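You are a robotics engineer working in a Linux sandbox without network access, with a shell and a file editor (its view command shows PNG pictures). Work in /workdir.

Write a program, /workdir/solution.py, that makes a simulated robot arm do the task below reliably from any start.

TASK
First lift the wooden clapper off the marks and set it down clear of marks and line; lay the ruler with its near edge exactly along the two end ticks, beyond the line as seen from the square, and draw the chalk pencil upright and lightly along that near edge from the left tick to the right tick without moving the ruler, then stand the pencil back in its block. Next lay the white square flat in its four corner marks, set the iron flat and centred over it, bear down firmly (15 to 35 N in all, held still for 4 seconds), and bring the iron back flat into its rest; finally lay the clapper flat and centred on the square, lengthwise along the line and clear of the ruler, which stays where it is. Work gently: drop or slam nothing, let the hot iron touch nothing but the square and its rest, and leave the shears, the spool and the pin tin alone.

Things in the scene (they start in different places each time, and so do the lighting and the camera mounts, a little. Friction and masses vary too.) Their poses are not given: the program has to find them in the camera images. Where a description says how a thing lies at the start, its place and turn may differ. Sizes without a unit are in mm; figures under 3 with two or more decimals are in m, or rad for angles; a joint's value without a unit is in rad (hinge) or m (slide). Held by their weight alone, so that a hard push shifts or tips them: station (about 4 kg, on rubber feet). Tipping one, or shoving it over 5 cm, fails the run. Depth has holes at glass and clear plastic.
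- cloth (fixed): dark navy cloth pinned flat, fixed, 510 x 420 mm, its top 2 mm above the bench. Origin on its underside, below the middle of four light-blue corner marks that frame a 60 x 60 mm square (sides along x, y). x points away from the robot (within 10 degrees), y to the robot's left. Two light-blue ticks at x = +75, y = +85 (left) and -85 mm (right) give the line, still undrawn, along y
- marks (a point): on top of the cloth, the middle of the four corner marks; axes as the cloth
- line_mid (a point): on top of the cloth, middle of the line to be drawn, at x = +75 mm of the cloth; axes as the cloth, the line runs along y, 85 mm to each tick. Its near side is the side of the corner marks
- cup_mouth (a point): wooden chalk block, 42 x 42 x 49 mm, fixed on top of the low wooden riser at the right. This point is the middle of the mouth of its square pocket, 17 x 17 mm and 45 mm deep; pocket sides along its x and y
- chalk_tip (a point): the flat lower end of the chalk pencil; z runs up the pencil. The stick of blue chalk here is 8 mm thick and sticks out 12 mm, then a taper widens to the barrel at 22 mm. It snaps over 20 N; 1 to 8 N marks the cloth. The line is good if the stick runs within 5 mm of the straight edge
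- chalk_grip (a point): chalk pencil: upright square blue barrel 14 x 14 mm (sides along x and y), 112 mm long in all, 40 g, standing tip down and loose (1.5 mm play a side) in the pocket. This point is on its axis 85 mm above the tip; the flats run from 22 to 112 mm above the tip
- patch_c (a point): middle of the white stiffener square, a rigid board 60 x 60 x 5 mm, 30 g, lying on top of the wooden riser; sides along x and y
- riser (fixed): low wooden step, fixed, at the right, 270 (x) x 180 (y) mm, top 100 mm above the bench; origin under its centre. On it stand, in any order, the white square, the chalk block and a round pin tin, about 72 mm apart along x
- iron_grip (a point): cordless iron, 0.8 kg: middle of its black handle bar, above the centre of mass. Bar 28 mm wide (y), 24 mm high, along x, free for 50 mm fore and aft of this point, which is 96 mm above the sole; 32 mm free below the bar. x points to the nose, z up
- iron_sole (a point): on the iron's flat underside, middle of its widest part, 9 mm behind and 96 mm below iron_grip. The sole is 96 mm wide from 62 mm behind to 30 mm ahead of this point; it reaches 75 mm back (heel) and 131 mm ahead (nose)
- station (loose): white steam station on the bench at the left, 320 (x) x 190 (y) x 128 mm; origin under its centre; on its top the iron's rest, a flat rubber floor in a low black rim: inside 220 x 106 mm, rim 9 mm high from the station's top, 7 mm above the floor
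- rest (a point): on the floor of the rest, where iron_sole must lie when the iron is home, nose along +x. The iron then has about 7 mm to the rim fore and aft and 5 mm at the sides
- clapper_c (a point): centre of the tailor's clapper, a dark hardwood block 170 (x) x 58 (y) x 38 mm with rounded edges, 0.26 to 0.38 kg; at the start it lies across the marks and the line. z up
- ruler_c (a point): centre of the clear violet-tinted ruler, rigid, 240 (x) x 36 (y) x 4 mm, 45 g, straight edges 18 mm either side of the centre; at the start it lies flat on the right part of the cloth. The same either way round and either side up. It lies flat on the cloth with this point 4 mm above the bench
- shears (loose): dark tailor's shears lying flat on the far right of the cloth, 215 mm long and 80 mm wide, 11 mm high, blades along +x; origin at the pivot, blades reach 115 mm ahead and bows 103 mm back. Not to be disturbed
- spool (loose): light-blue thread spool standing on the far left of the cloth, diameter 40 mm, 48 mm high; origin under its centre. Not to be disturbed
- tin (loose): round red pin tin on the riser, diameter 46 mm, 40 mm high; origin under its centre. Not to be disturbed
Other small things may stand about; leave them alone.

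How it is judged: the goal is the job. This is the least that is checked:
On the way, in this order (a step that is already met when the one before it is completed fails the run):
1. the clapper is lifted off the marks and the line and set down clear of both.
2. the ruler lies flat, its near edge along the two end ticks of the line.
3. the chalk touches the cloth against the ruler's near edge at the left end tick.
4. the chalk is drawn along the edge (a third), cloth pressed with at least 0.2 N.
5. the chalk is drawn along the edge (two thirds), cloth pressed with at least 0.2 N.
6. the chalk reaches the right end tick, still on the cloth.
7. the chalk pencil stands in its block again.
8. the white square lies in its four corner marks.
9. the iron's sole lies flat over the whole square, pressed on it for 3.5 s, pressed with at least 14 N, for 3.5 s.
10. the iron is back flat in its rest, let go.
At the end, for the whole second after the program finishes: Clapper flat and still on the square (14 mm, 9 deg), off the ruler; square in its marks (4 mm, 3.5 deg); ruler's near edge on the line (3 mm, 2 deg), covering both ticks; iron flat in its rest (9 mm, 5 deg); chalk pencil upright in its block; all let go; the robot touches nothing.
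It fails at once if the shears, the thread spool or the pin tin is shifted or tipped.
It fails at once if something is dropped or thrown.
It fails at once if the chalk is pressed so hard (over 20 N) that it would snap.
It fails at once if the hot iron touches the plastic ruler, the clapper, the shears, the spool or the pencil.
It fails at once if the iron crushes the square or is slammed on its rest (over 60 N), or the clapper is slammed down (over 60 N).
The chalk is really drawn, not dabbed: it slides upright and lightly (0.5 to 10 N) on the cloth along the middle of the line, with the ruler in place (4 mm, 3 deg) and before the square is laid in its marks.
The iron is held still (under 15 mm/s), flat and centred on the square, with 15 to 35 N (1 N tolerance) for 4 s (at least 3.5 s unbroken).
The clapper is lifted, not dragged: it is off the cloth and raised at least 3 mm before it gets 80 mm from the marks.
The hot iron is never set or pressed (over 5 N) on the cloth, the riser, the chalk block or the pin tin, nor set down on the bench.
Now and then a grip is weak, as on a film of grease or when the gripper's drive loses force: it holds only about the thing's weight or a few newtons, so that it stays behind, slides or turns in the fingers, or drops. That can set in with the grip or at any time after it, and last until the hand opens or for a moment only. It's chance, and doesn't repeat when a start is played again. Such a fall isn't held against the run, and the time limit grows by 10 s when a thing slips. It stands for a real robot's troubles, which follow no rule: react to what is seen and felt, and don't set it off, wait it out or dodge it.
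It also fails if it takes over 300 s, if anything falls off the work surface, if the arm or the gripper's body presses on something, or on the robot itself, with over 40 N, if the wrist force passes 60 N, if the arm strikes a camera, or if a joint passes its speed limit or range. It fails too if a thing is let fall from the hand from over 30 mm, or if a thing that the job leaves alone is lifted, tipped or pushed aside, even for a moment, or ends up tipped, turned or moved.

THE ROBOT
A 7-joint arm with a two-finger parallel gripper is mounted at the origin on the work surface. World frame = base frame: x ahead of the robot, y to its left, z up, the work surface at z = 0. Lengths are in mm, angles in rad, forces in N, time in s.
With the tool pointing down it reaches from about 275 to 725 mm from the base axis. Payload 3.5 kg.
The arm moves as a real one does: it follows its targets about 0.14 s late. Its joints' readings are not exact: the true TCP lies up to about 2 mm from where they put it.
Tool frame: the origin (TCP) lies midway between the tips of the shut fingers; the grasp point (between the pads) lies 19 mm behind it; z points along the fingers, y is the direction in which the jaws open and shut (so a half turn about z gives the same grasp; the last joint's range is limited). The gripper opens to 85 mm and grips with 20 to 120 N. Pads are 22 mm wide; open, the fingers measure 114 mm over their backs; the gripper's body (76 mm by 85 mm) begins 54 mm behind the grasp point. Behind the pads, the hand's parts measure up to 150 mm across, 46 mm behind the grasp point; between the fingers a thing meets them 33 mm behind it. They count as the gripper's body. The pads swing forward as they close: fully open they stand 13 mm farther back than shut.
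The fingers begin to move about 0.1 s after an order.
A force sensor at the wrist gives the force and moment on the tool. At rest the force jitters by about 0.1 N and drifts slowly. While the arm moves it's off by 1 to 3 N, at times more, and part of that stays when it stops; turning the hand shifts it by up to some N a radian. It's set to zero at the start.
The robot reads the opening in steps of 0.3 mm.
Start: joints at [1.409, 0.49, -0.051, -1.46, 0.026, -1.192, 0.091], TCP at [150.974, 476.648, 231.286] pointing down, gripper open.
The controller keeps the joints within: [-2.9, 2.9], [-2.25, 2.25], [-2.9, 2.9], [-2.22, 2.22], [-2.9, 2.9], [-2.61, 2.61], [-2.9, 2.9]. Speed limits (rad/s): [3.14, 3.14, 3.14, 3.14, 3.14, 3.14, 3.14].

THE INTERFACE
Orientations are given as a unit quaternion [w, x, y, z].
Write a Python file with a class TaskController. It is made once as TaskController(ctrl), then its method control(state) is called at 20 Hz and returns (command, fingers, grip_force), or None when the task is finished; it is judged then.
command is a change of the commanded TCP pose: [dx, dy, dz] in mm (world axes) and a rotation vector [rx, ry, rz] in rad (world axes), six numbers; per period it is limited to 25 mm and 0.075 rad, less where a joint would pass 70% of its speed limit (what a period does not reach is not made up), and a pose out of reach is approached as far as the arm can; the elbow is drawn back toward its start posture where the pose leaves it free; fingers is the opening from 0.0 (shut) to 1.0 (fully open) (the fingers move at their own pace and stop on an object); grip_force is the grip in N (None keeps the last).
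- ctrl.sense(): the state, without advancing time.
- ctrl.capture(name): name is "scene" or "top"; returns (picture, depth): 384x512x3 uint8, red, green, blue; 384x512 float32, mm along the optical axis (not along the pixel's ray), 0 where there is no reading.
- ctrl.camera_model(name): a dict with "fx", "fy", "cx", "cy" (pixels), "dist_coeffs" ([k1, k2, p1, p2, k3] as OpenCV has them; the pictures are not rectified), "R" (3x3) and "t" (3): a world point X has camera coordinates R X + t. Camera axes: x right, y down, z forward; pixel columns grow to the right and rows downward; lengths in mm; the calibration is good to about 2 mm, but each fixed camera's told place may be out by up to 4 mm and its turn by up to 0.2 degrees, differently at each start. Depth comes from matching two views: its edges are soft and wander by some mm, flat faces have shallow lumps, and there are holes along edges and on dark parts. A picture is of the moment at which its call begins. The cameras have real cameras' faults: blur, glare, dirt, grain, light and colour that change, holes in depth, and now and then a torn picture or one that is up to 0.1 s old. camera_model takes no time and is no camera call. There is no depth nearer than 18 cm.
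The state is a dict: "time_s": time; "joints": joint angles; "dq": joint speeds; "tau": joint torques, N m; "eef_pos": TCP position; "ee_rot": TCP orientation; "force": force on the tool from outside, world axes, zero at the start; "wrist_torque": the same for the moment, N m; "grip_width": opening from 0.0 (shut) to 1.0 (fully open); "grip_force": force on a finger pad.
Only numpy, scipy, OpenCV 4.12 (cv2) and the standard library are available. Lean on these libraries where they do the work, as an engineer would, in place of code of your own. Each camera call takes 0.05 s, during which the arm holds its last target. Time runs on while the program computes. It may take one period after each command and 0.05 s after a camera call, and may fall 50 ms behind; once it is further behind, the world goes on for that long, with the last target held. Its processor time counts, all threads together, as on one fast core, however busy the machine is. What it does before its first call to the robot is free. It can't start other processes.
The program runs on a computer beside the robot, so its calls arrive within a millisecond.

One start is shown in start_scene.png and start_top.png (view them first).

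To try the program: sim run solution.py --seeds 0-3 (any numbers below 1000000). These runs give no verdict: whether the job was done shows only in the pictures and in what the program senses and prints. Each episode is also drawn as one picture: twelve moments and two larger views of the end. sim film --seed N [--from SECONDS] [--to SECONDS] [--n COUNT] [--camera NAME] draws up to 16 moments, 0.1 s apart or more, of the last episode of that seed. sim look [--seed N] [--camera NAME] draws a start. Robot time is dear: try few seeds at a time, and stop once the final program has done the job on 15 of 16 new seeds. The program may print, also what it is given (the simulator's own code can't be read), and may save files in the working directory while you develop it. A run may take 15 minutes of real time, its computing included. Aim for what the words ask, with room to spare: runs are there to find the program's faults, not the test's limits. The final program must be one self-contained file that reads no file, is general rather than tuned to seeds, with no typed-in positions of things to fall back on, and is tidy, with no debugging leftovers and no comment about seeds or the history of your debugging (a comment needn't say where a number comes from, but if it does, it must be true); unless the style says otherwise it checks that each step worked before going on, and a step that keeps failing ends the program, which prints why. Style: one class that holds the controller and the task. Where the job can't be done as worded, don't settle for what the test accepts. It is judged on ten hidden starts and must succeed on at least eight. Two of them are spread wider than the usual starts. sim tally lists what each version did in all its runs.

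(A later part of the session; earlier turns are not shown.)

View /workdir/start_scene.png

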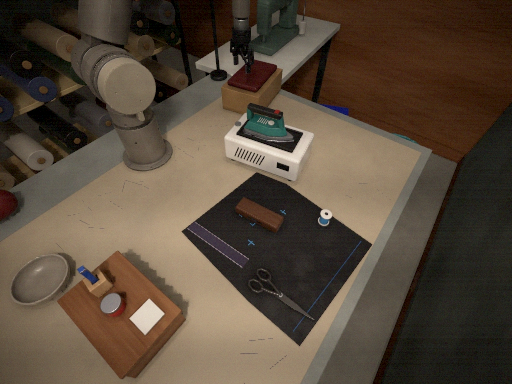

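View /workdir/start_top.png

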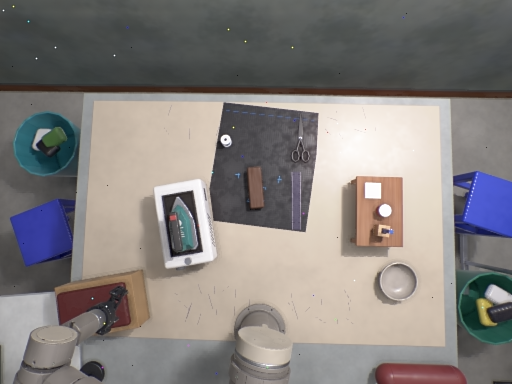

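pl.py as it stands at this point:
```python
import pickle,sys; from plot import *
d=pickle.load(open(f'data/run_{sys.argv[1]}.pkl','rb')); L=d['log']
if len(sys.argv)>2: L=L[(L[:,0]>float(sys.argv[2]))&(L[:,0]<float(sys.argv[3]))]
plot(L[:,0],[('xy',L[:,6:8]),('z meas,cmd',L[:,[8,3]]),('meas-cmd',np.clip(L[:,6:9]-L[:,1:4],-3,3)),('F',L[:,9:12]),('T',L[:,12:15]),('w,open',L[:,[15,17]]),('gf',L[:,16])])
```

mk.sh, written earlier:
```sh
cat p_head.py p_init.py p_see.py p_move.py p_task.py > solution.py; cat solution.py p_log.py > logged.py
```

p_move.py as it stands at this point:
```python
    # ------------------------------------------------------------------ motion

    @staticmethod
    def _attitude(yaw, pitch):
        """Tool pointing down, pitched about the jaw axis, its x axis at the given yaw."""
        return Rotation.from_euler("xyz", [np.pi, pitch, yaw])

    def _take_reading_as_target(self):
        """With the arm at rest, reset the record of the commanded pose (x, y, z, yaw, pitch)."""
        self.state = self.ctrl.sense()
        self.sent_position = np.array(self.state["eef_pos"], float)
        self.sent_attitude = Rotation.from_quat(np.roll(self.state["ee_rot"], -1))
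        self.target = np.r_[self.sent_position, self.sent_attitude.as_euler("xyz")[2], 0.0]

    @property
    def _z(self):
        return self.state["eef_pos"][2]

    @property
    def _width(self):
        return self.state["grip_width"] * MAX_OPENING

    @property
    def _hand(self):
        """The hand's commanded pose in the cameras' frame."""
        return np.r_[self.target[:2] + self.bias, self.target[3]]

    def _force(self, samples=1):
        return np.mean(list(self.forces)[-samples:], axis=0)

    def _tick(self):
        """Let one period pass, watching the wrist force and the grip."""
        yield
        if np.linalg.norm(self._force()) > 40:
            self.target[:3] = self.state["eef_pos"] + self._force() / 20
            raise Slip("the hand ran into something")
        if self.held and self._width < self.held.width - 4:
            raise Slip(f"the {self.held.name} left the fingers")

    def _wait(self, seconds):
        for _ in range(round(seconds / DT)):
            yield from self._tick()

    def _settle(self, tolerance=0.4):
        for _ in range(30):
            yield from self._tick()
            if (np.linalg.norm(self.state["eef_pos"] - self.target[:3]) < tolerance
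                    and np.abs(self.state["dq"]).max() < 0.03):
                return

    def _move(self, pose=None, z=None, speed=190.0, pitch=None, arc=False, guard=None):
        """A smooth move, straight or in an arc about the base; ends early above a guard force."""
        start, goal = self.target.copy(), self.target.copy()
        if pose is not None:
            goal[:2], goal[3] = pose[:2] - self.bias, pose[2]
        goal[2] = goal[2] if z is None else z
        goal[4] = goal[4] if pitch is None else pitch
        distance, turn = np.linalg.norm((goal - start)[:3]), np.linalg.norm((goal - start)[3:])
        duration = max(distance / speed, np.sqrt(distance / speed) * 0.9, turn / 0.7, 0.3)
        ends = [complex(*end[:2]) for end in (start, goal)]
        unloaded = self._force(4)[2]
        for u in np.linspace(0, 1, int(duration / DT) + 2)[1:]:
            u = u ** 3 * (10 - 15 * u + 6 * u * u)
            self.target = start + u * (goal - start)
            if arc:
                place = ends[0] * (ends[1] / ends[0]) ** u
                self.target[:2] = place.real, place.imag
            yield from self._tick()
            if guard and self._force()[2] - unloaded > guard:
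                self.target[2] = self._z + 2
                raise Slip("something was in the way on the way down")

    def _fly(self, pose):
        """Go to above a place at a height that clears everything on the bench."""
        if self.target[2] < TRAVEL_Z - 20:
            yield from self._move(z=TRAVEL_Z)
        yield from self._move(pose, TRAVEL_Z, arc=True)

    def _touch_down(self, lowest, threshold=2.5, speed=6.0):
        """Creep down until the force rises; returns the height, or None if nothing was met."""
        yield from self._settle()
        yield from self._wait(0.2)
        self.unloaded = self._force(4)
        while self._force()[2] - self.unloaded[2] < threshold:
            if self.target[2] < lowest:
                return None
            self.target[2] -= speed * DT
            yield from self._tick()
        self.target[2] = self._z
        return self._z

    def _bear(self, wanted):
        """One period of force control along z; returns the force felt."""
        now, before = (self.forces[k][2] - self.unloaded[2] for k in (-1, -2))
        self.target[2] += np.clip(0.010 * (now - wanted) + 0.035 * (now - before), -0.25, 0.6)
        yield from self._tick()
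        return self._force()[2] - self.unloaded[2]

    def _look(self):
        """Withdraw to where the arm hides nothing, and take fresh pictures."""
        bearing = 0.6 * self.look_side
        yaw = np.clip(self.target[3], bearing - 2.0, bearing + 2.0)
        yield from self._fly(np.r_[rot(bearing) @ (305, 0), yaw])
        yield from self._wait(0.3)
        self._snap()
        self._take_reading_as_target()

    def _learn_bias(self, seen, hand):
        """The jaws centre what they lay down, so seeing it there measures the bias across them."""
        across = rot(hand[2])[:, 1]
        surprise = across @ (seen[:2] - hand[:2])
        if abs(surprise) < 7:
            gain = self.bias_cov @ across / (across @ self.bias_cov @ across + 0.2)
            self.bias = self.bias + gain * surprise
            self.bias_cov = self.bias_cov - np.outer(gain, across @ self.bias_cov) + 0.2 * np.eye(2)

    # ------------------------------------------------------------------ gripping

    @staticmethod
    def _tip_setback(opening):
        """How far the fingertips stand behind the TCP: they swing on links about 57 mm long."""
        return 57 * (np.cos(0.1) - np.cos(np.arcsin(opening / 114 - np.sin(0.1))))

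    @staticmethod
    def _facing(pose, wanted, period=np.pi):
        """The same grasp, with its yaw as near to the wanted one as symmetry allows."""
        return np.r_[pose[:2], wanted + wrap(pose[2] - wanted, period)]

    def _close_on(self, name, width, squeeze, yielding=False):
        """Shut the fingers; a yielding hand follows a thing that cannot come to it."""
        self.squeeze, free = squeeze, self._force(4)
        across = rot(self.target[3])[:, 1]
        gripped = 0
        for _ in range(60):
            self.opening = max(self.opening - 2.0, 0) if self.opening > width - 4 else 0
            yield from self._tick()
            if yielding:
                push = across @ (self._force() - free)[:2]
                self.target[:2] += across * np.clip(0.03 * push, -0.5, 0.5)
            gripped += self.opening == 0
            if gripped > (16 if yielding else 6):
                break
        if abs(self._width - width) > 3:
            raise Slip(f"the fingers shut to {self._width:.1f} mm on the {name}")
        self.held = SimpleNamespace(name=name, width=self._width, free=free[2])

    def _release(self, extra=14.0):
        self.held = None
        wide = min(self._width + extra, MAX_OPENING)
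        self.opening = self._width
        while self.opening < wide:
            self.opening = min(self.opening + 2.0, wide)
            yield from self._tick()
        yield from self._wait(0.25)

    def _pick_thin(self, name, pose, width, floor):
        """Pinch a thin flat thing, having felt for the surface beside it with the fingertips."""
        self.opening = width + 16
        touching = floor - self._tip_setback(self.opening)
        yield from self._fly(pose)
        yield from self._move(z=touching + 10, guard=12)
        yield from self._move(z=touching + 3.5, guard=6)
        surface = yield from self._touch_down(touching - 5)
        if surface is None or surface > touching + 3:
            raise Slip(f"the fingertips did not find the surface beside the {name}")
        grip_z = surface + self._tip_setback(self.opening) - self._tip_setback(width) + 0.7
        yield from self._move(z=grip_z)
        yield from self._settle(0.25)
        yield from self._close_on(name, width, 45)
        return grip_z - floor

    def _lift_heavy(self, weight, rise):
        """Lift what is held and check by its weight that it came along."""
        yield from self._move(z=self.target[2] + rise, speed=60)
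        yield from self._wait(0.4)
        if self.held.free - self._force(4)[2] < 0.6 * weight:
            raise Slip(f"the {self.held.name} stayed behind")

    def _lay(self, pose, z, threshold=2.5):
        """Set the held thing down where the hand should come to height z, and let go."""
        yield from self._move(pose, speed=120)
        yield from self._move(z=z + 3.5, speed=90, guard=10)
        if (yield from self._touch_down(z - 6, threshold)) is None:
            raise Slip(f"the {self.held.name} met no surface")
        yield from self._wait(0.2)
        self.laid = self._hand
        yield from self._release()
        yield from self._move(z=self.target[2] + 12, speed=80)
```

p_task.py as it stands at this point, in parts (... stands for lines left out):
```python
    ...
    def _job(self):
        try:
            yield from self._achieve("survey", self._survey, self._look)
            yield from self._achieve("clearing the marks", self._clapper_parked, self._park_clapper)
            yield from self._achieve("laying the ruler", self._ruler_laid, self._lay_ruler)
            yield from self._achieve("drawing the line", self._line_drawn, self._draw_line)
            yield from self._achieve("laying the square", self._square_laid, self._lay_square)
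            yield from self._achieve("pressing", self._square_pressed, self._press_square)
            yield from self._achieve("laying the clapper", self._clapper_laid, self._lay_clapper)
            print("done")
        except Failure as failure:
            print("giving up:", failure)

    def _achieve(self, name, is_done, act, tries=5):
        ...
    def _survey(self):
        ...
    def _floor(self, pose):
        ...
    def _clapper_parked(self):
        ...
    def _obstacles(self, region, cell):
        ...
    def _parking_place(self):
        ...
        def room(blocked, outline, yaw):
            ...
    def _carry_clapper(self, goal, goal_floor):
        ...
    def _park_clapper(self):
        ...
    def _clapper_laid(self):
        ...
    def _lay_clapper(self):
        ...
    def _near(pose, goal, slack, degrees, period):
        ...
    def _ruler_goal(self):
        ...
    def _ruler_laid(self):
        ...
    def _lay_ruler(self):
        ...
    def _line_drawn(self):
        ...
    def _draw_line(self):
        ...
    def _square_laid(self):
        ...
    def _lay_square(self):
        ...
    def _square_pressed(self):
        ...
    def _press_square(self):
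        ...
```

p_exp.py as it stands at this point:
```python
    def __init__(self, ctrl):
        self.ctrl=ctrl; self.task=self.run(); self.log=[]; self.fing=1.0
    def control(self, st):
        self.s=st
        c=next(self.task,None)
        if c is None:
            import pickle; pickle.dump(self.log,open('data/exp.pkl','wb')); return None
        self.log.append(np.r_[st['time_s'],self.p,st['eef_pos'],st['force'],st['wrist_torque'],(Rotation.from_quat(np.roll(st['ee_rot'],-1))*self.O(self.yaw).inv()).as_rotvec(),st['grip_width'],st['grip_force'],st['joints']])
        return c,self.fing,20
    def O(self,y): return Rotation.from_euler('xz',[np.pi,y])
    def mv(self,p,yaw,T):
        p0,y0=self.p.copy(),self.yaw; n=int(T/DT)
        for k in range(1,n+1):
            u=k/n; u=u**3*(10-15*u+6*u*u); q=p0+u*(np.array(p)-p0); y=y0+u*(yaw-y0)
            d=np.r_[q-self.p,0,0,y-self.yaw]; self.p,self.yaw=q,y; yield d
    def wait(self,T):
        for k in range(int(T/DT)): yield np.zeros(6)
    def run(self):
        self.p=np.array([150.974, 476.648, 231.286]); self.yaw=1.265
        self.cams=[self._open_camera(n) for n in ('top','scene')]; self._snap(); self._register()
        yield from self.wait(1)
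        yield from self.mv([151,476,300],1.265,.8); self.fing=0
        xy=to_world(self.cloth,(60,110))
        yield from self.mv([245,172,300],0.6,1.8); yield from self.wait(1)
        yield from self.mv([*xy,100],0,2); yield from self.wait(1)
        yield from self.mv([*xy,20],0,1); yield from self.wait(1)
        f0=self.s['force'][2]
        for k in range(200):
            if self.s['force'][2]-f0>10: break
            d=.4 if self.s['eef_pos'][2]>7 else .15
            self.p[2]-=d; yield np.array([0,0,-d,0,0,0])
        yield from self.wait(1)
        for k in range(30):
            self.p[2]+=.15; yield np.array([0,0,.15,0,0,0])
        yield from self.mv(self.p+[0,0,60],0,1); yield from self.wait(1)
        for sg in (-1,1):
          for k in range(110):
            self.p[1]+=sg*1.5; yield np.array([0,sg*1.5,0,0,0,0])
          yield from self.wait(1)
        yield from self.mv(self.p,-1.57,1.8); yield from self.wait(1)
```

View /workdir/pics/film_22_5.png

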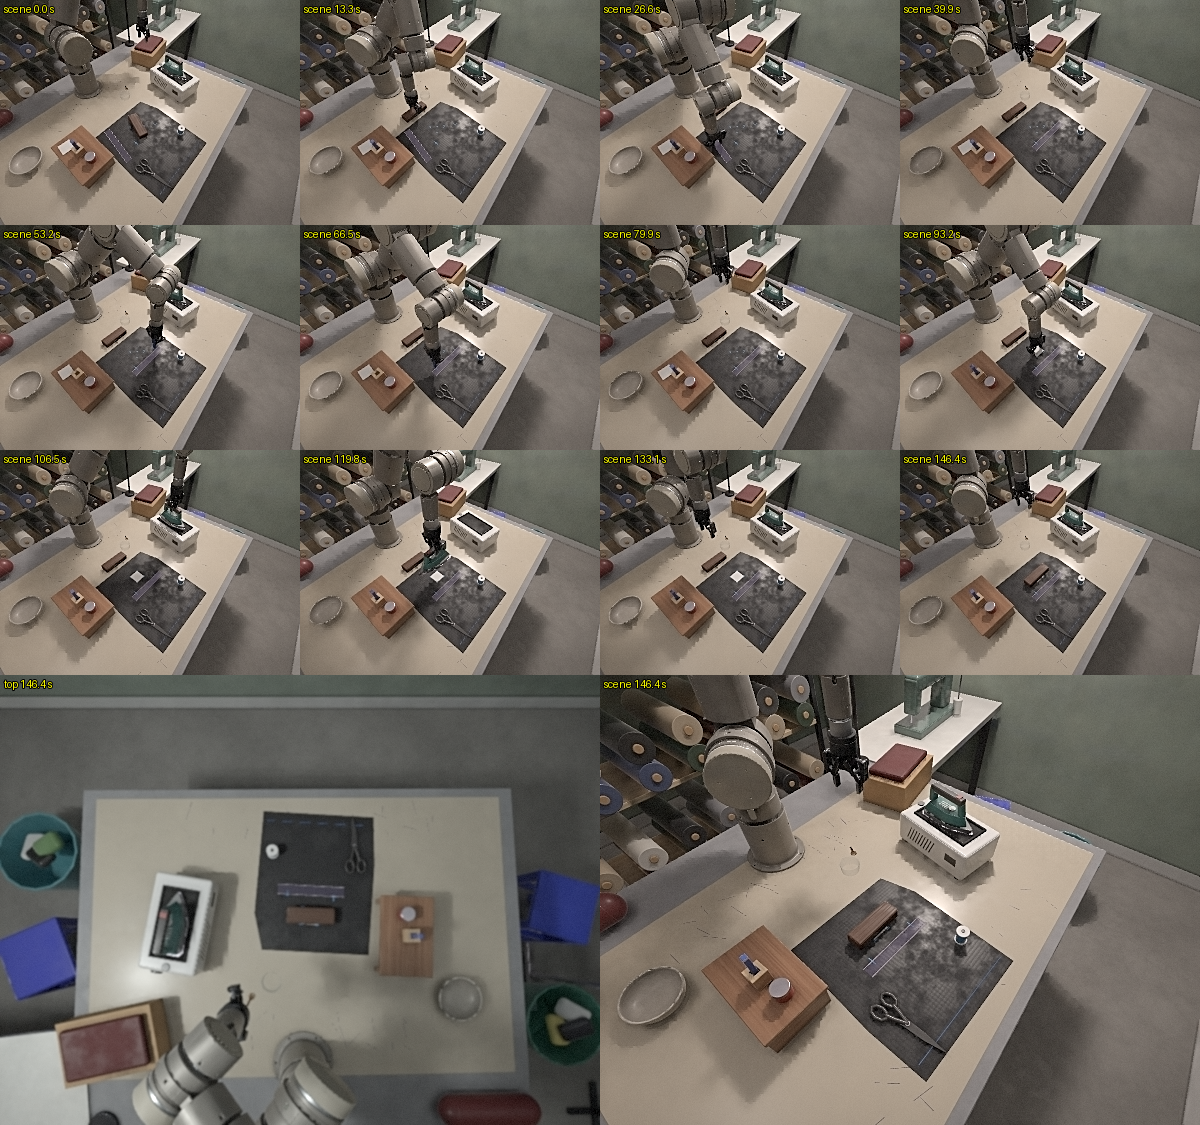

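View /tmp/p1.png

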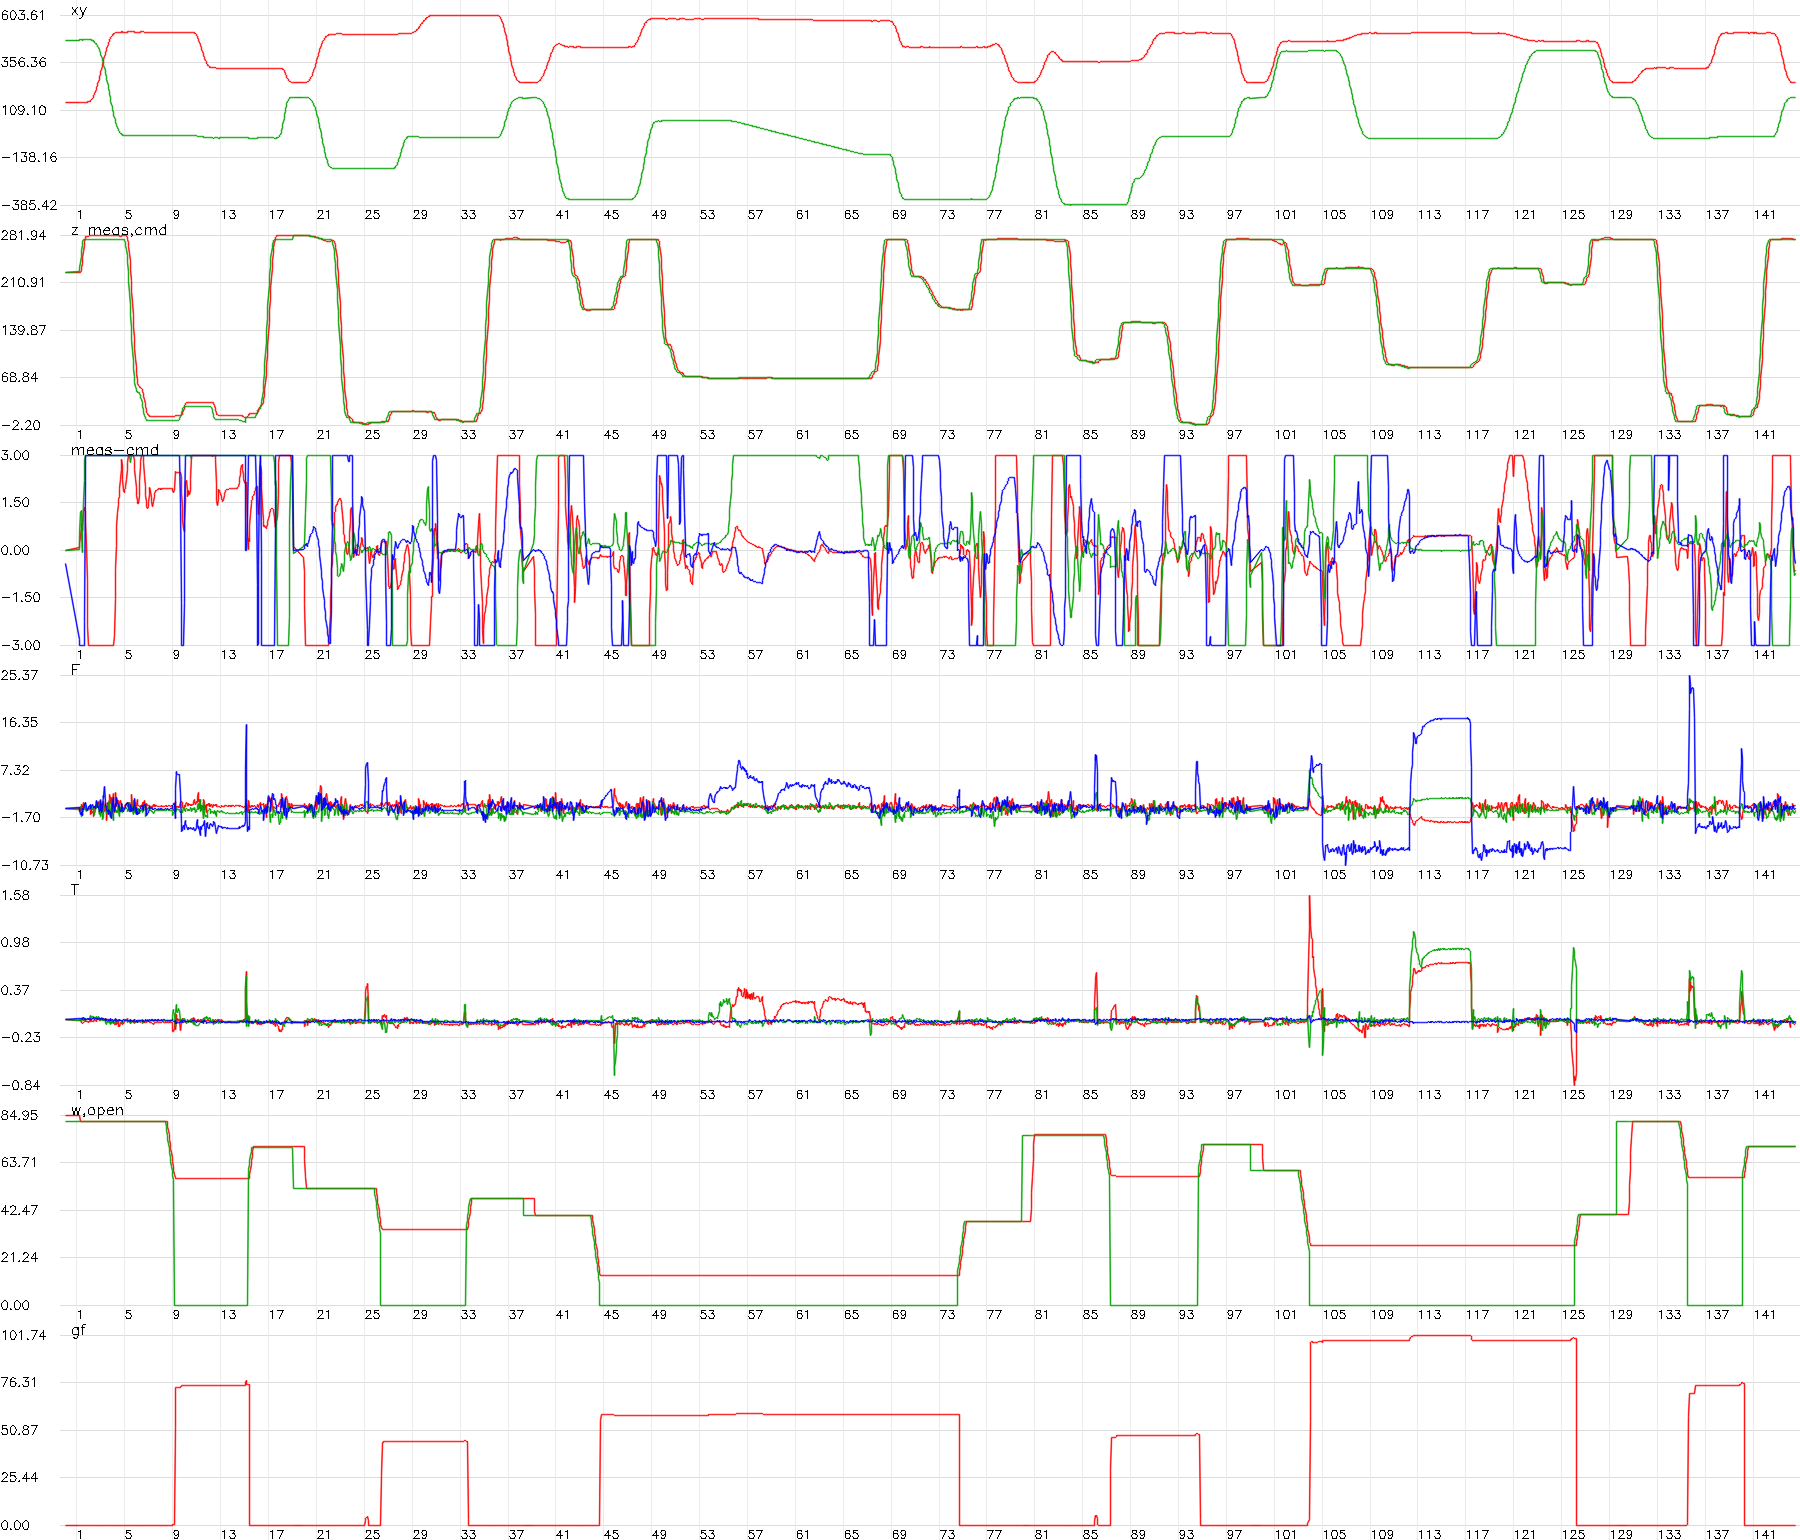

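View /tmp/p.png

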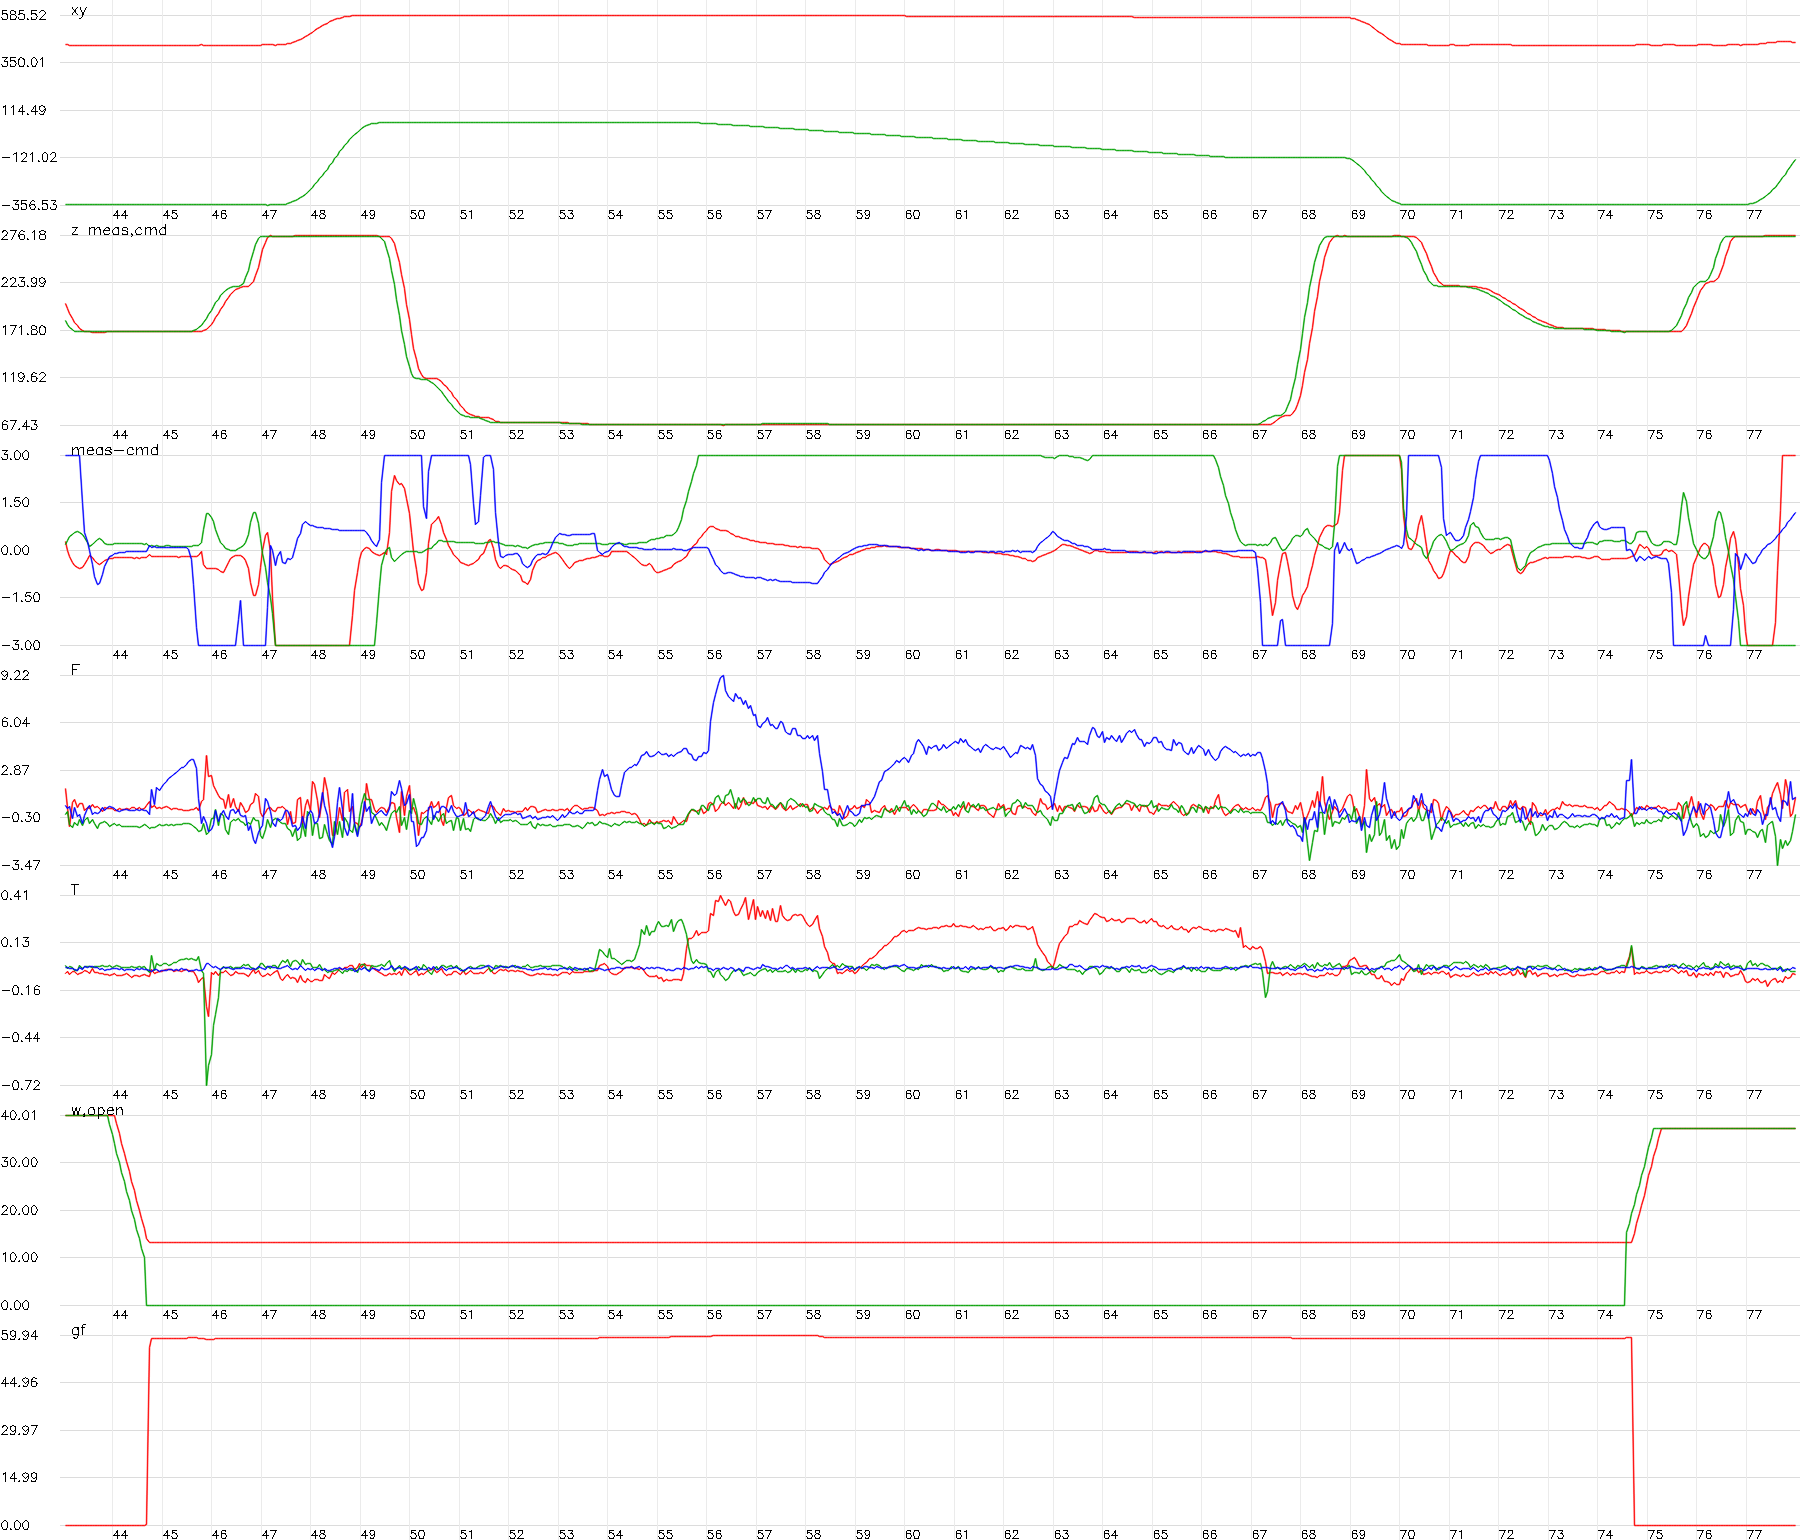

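```bash
cd /workdir; python3 - <<'E'
s=open('p_move.py').read()
s=s.replace('''            if yielding:
                push = across @ (self._force() - free)[:2]
                self.target[:2] += across * np.clip(0.03 * push, -0.5, 0.5)
''','''            push = self._force() - free
            self.target[2] += np.clip(0.025 * (push[2] - 1.5), 0, 0.4)
            if yielding:
                self.target[:2] += across * np.clip(0.03 * across @ push[:2], -0.5, 0.5)
''').replace("abs(self._width - width) > 3","abs(self._width + 1 - width) > 3")
open('p_move.py','w').write(s)
s=open('p_task.py').read()
s=s.replace('''        try:
            yield from self._achieve("survey"''','''        try:
            yield from self._move(z=TRAVEL_Z)
            yield from self._wait(0.8)
            yield from self._achieve("survey"''').replace('''        self._snap()
        self._register()
''','''        self._snap()
        self._take_reading_as_target()
        self._register()
''')
open('p_task.py','w').write(s)
E
sh mk.sh; cat > p_exp.py <<'E'

_B2=TaskController
class TaskController(_B2):
    roll=0.0
    def _attitude(self,yaw,pitch): return Rotation.from_euler("xyz", [np.pi+self.roll, pitch, yaw])
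    def bear(self,w,ki,kp):
        now, before = (self.forces[k][2] - self.unloaded[2] for k in (-1, -2))
        self.target[2] += np.clip(ki * (now - w) + kp * (now - before), -0.3, 0.6)
        yield from self._tick()
        return self._force()[2] - self.unloaded[2]
    def _job(self):
        yield from self._move(z=TRAVEL_Z); yield from self._wait(.8); self._survey()
        self.pencil=self._find_pencil()
        block = offset(self.pencil, 0, 0, -np.pi / 2); grip_z=170
        self.opening = 40
        yield from self._fly(block)
        yield from self._move(z=grip_z + 50)
        yield from self._move(z=grip_z, speed=60, guard=6)
        yield from self._settle()
        yield from self._close_on("pencil", 14, 60, yielding=True)
        yield from self._move(z=grip_z + 50, speed=50)
        a,b=offset(self.cloth,125,85,-np.pi/2),offset(self.cloth,125,-85,-np.pi/2)
        yield from self._fly(a)
        for ki,kp,v,sw in ((.02,.06,14,0),(.035,.09,14,0),(.02,.06,14,5),(.02,.06,14,-5)):
            self.roll=0
            yield from self._move(a,z=80)
            yield from self._move(z=71,speed=30)
            yield from self._wait(.3); self._snap(3)
            yield from self._touch_down(60,1.5,3)
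            for _ in range(20): f=yield from self.bear(4.5,ki,kp)
            u=0; F=[];U=[]; t0=self.state['time_s']; sp=0
            while u<1:
                sp=min(sp+.1,np.clip((f-1)/2,0,1),np.clip((9-f)/2,0,1)); u+=sp*v*DT/170
                self.roll=u*sw*DEG
                self.target[:2]=offset(a+u*(b-a),0,-66*np.sin(self.roll))[:2]
                f=yield from self.bear(4.5,ki,kp); F.append(f); U.append(u)
            print(ki,kp,v,sw,round(t0,1),round(self.state['time_s']-t0,1),np.percentile(F,(0,5,50,95,100)).round(1))
            yield from self._move(z=85,speed=40)
            for k in np.linspace(1,0,10): self.roll*=k; yield from self._tick()
E
cat logged.py p_exp.py > exp.py; sim run exp.py --seeds 5 | tee /tmp/o; python3 pl.py 13112 14 90
```

View /tmp/p.png

```text
seed 5: ran (91.92 s, 0.32 s of it while the program computed)
  peaks (forces smoothed over 0.04 s; joint_speed as a share of its limit): {'wrist_N': 18.3, 'joint_speed': 0.26}
  printed:
    [  1.9] cloth at 509.6, -29.4, -3.7 deg 0.93
    [  2.1] rest at 458.4, 415.3, -10.3 deg 0.80 0.69
    [  2.1] pencil at 436.7, -355.8, -3.2 deg
    0.02 0.06 14 0 20.2 13.1 [1.5 2.4 4.5 5.9 8.3]
    0.035 0.09 14 0 39.5 12.5 [2.5 3.2 4.5 5.7 8.3]
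    0.02 0.06 14 5 58.1 12.6 [2.4 3.7 4.4 5.1 8.6]
    0.02 0.06 14 -5 76.8 12.8 [1.8 2.7 4.5 5.1 5.6]
    LOG 13112 bias [0. 0.]
seed 5 drawn, picture: /workdir/pics/film_23_5.png
1 run
```

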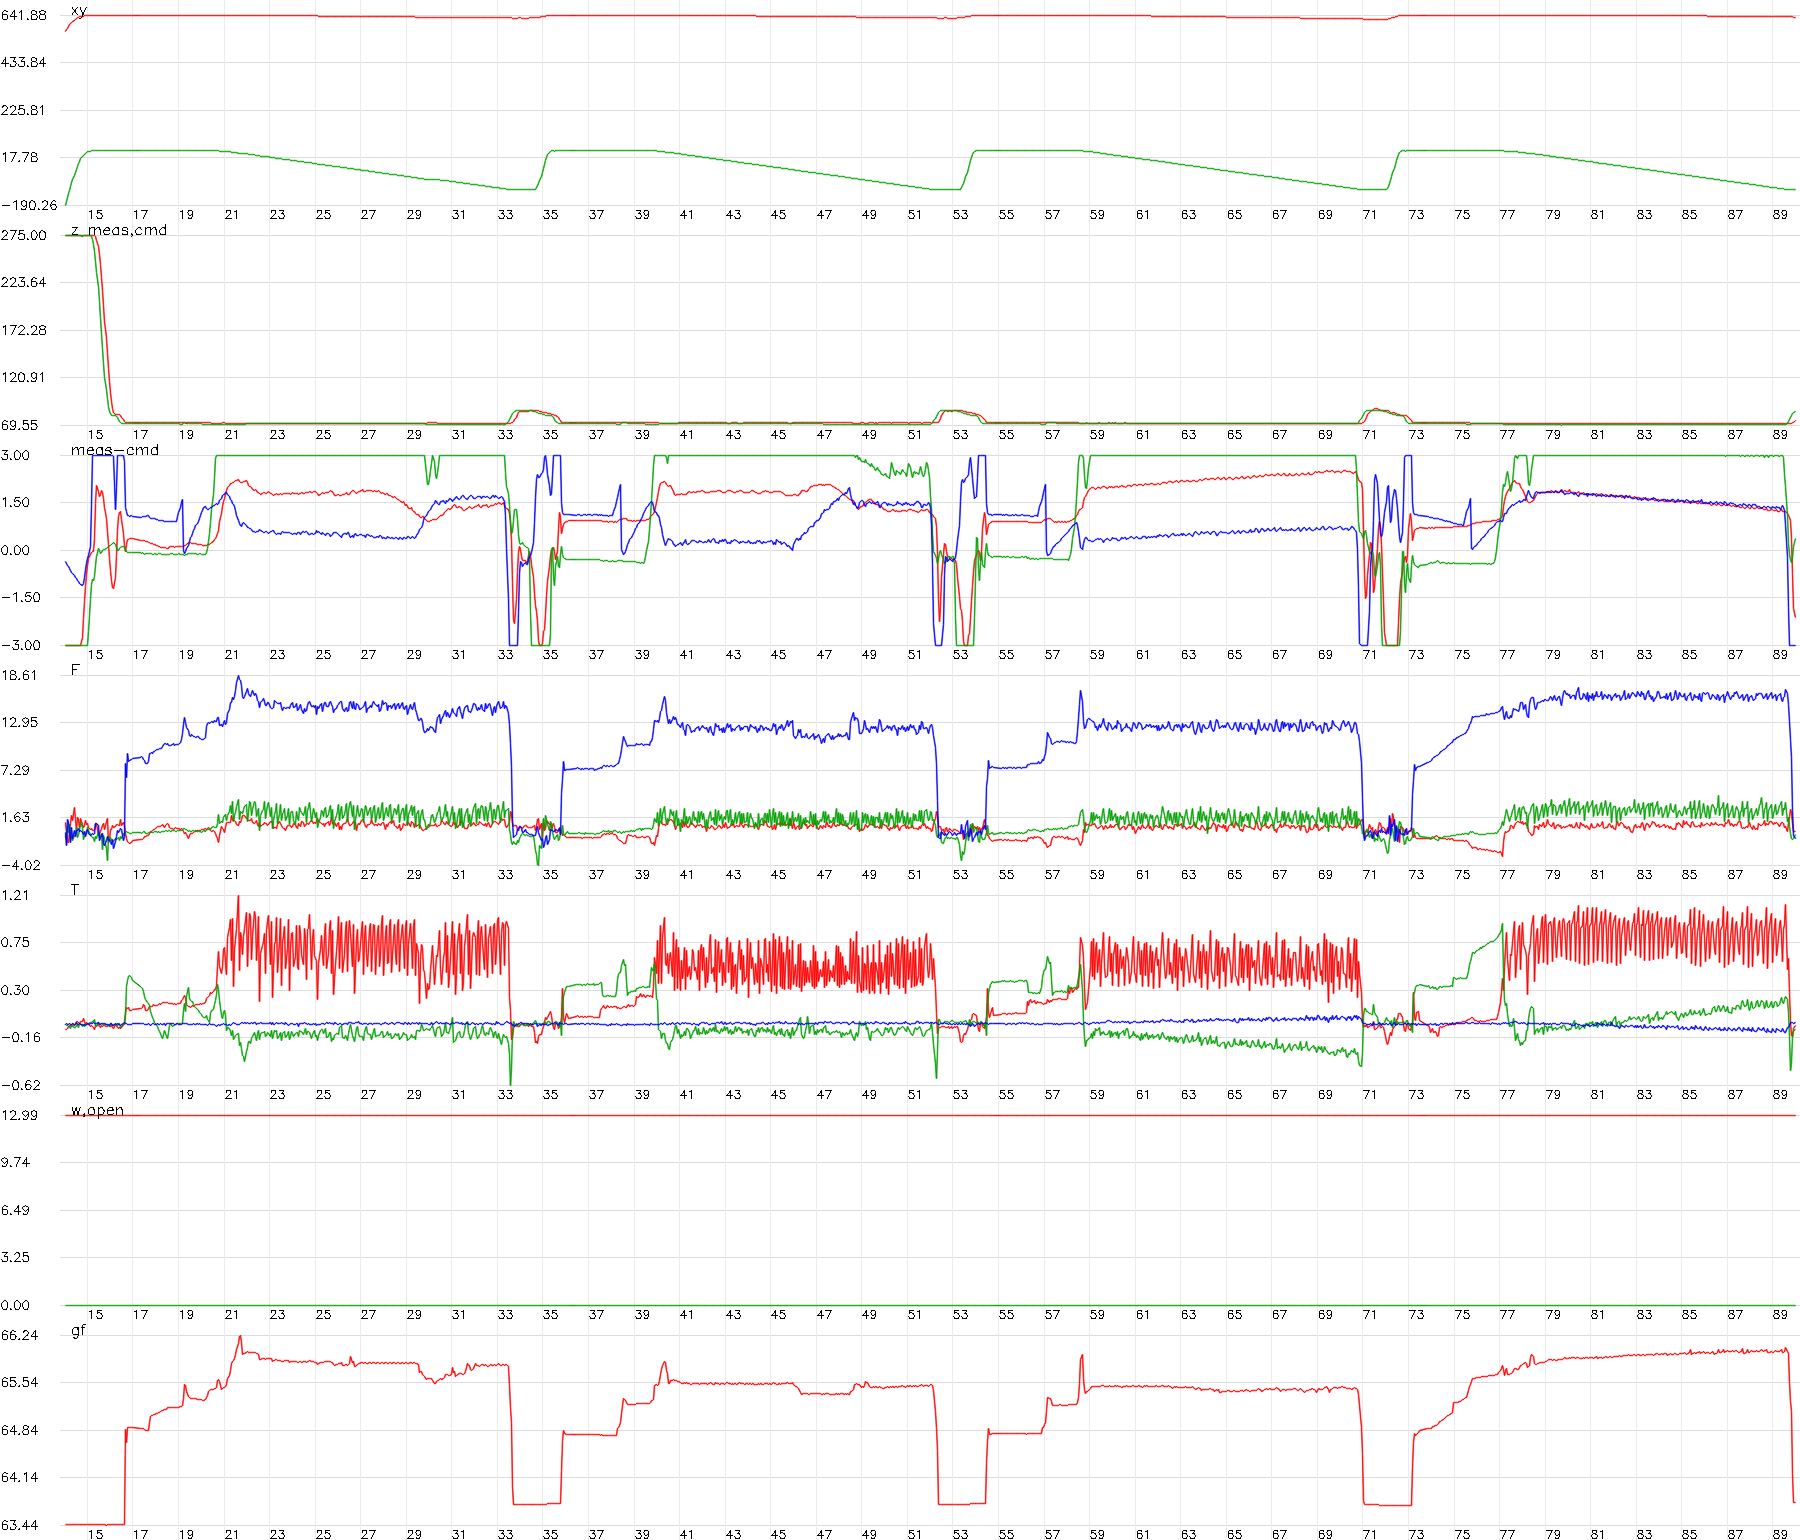

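```bash
cd /workdir; python3 pl.py 13112 0 18; python3 -c "
import pickle,numpy as np
np.set_printoptions(suppress=True,precision=2,linewidth=200)
L=pickle.load(open('data/run_13112.pkl','rb'))['log']; k=np.argmax(L[:,16]>5); print(L[k-22:k+40:2][:,[0,1,2,3,6,7,8,9,10,11,15,16]])"
```

View /tmp/p.png

```text
[[   9.32  436.71 -355.78  170.    436.69 -355.78  170.03    0.66   -0.51    0.21   40.01    0.  ]
 [   9.42  436.71 -355.78  170.    436.69 -355.78  170.03    0.8    -0.5     0.35   40.01    0.  ]
 [   9.52  436.71 -355.78  170.    436.7  -355.78  170.03    0.67   -0.54    0.27   40.01    0.  ]
 [   9.62  436.71 -355.78  170.    436.69 -355.78  170.03    0.65   -0.58    0.34   40.01    0.  ]
 [   9.72  436.71 -355.78  170.    436.7  -355.77  170.03    0.75   -0.48    0.24   40.01    0.  ]
 [   9.82  436.71 -355.78  170.    436.69 -355.78  170.03    0.67   -0.54    0.24   36.11    0.  ]
 [   9.92  436.71 -355.78  170.    436.7  -355.77  170.03    0.72   -0.49    0.3    31.95    0.  ]
 [  10.02  436.72 -355.78  170.    436.7  -355.78  170.04    0.75   -0.53    0.27   28.06    0.  ]
 [  10.12  436.72 -355.78  170.    436.72 -355.78  170.02    0.82   -0.53    0.27   24.16    0.  ]
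 [  10.22  436.73 -355.78  170.    436.7  -355.77  170.03    0.8    -0.61    0.27   20.      0.  ]
 [  10.32  436.73 -355.78  170.    436.71 -355.78  170.03    0.77   -0.66    0.19   16.11    0.  ]
 [  10.42  436.75 -355.78  170.    436.82 -355.87  170.19    1.01   -0.55    0.01   13.25   55.95]
 [  10.52  436.73 -355.78  170.    436.76 -355.85  170.16    0.54   -0.25    0.62   13.25   58.94]
 [  10.62  436.73 -355.78  170.    436.77 -355.85  170.14    0.66   -0.24    1.58   13.25   58.96]
 [  10.72  436.72 -355.78  170.01  436.76 -355.86  170.15    0.66   -0.33    2.02   13.25   58.97]
 [  10.82  436.72 -355.78  170.03  436.77 -355.86  170.14    0.6    -0.32    2.26   13.25   58.98]
 [  10.92  436.72 -355.78  170.06  436.78 -355.85  170.14    0.67   -0.32    2.45   13.25   58.98]
 [  11.02  436.72 -355.78  170.09  436.78 -355.84  170.14    0.63   -0.45    2.44   13.25   58.98]
 [  11.12  436.73 -355.78  170.12  436.77 -355.84  170.15    0.89   -0.55    2.47   13.25   58.98]
 [  11.22  436.74 -355.78  170.2   436.77 -355.84  170.15    0.92   -0.63    2.18   13.25   58.97]
 [  11.32  436.74 -355.78  171.47  436.77 -355.82  170.17    1.07   -0.72    1.83   13.25   58.97]
 [  11.42  436.74 -355.78  175.31  436.76 -355.73  170.2     0.58   -0.19   -0.38   13.25   58.93]
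 [  11.52  436.74 -355.78  181.87  436.33 -355.28  171.38    0.92   -0.44   -0.8    13.25   58.63]
 [  11.62  436.74 -355.78  190.43  436.29 -354.87  175.5     3.18   -0.87   -0.8    13.25   58.62]
 [  11.72  436.74 -355.78  199.72  436.3  -355.12  183.21    1.19   -1.17   -0.4    13.25   58.69]
 [  11.82  436.74 -355.78  208.28  436.26 -355.66  192.37   -0.05   -0.99    0.12   13.25   58.76]
 [  11.92  436.74 -355.78  214.84  436.34 -355.9   201.66    0.88   -1.2     0.32   13.25   58.76]
 [  12.02  436.74 -355.78  218.67  436.69 -355.98  209.85    0.53   -0.99    0.31   13.25   58.76]
 [  12.12  436.74 -355.78  219.94  436.83 -356.    215.76    1.5    -0.7     0.28   13.25   58.76]
 [  12.22  436.74 -355.78  220.47  436.81 -355.94  218.87    1.08   -0.52    0.47   13.25   58.76]
 [  12.32  436.74 -355.78  228.97  436.63 -355.74  219.65    0.21   -0.59   -0.35   13.25   58.76]]
```

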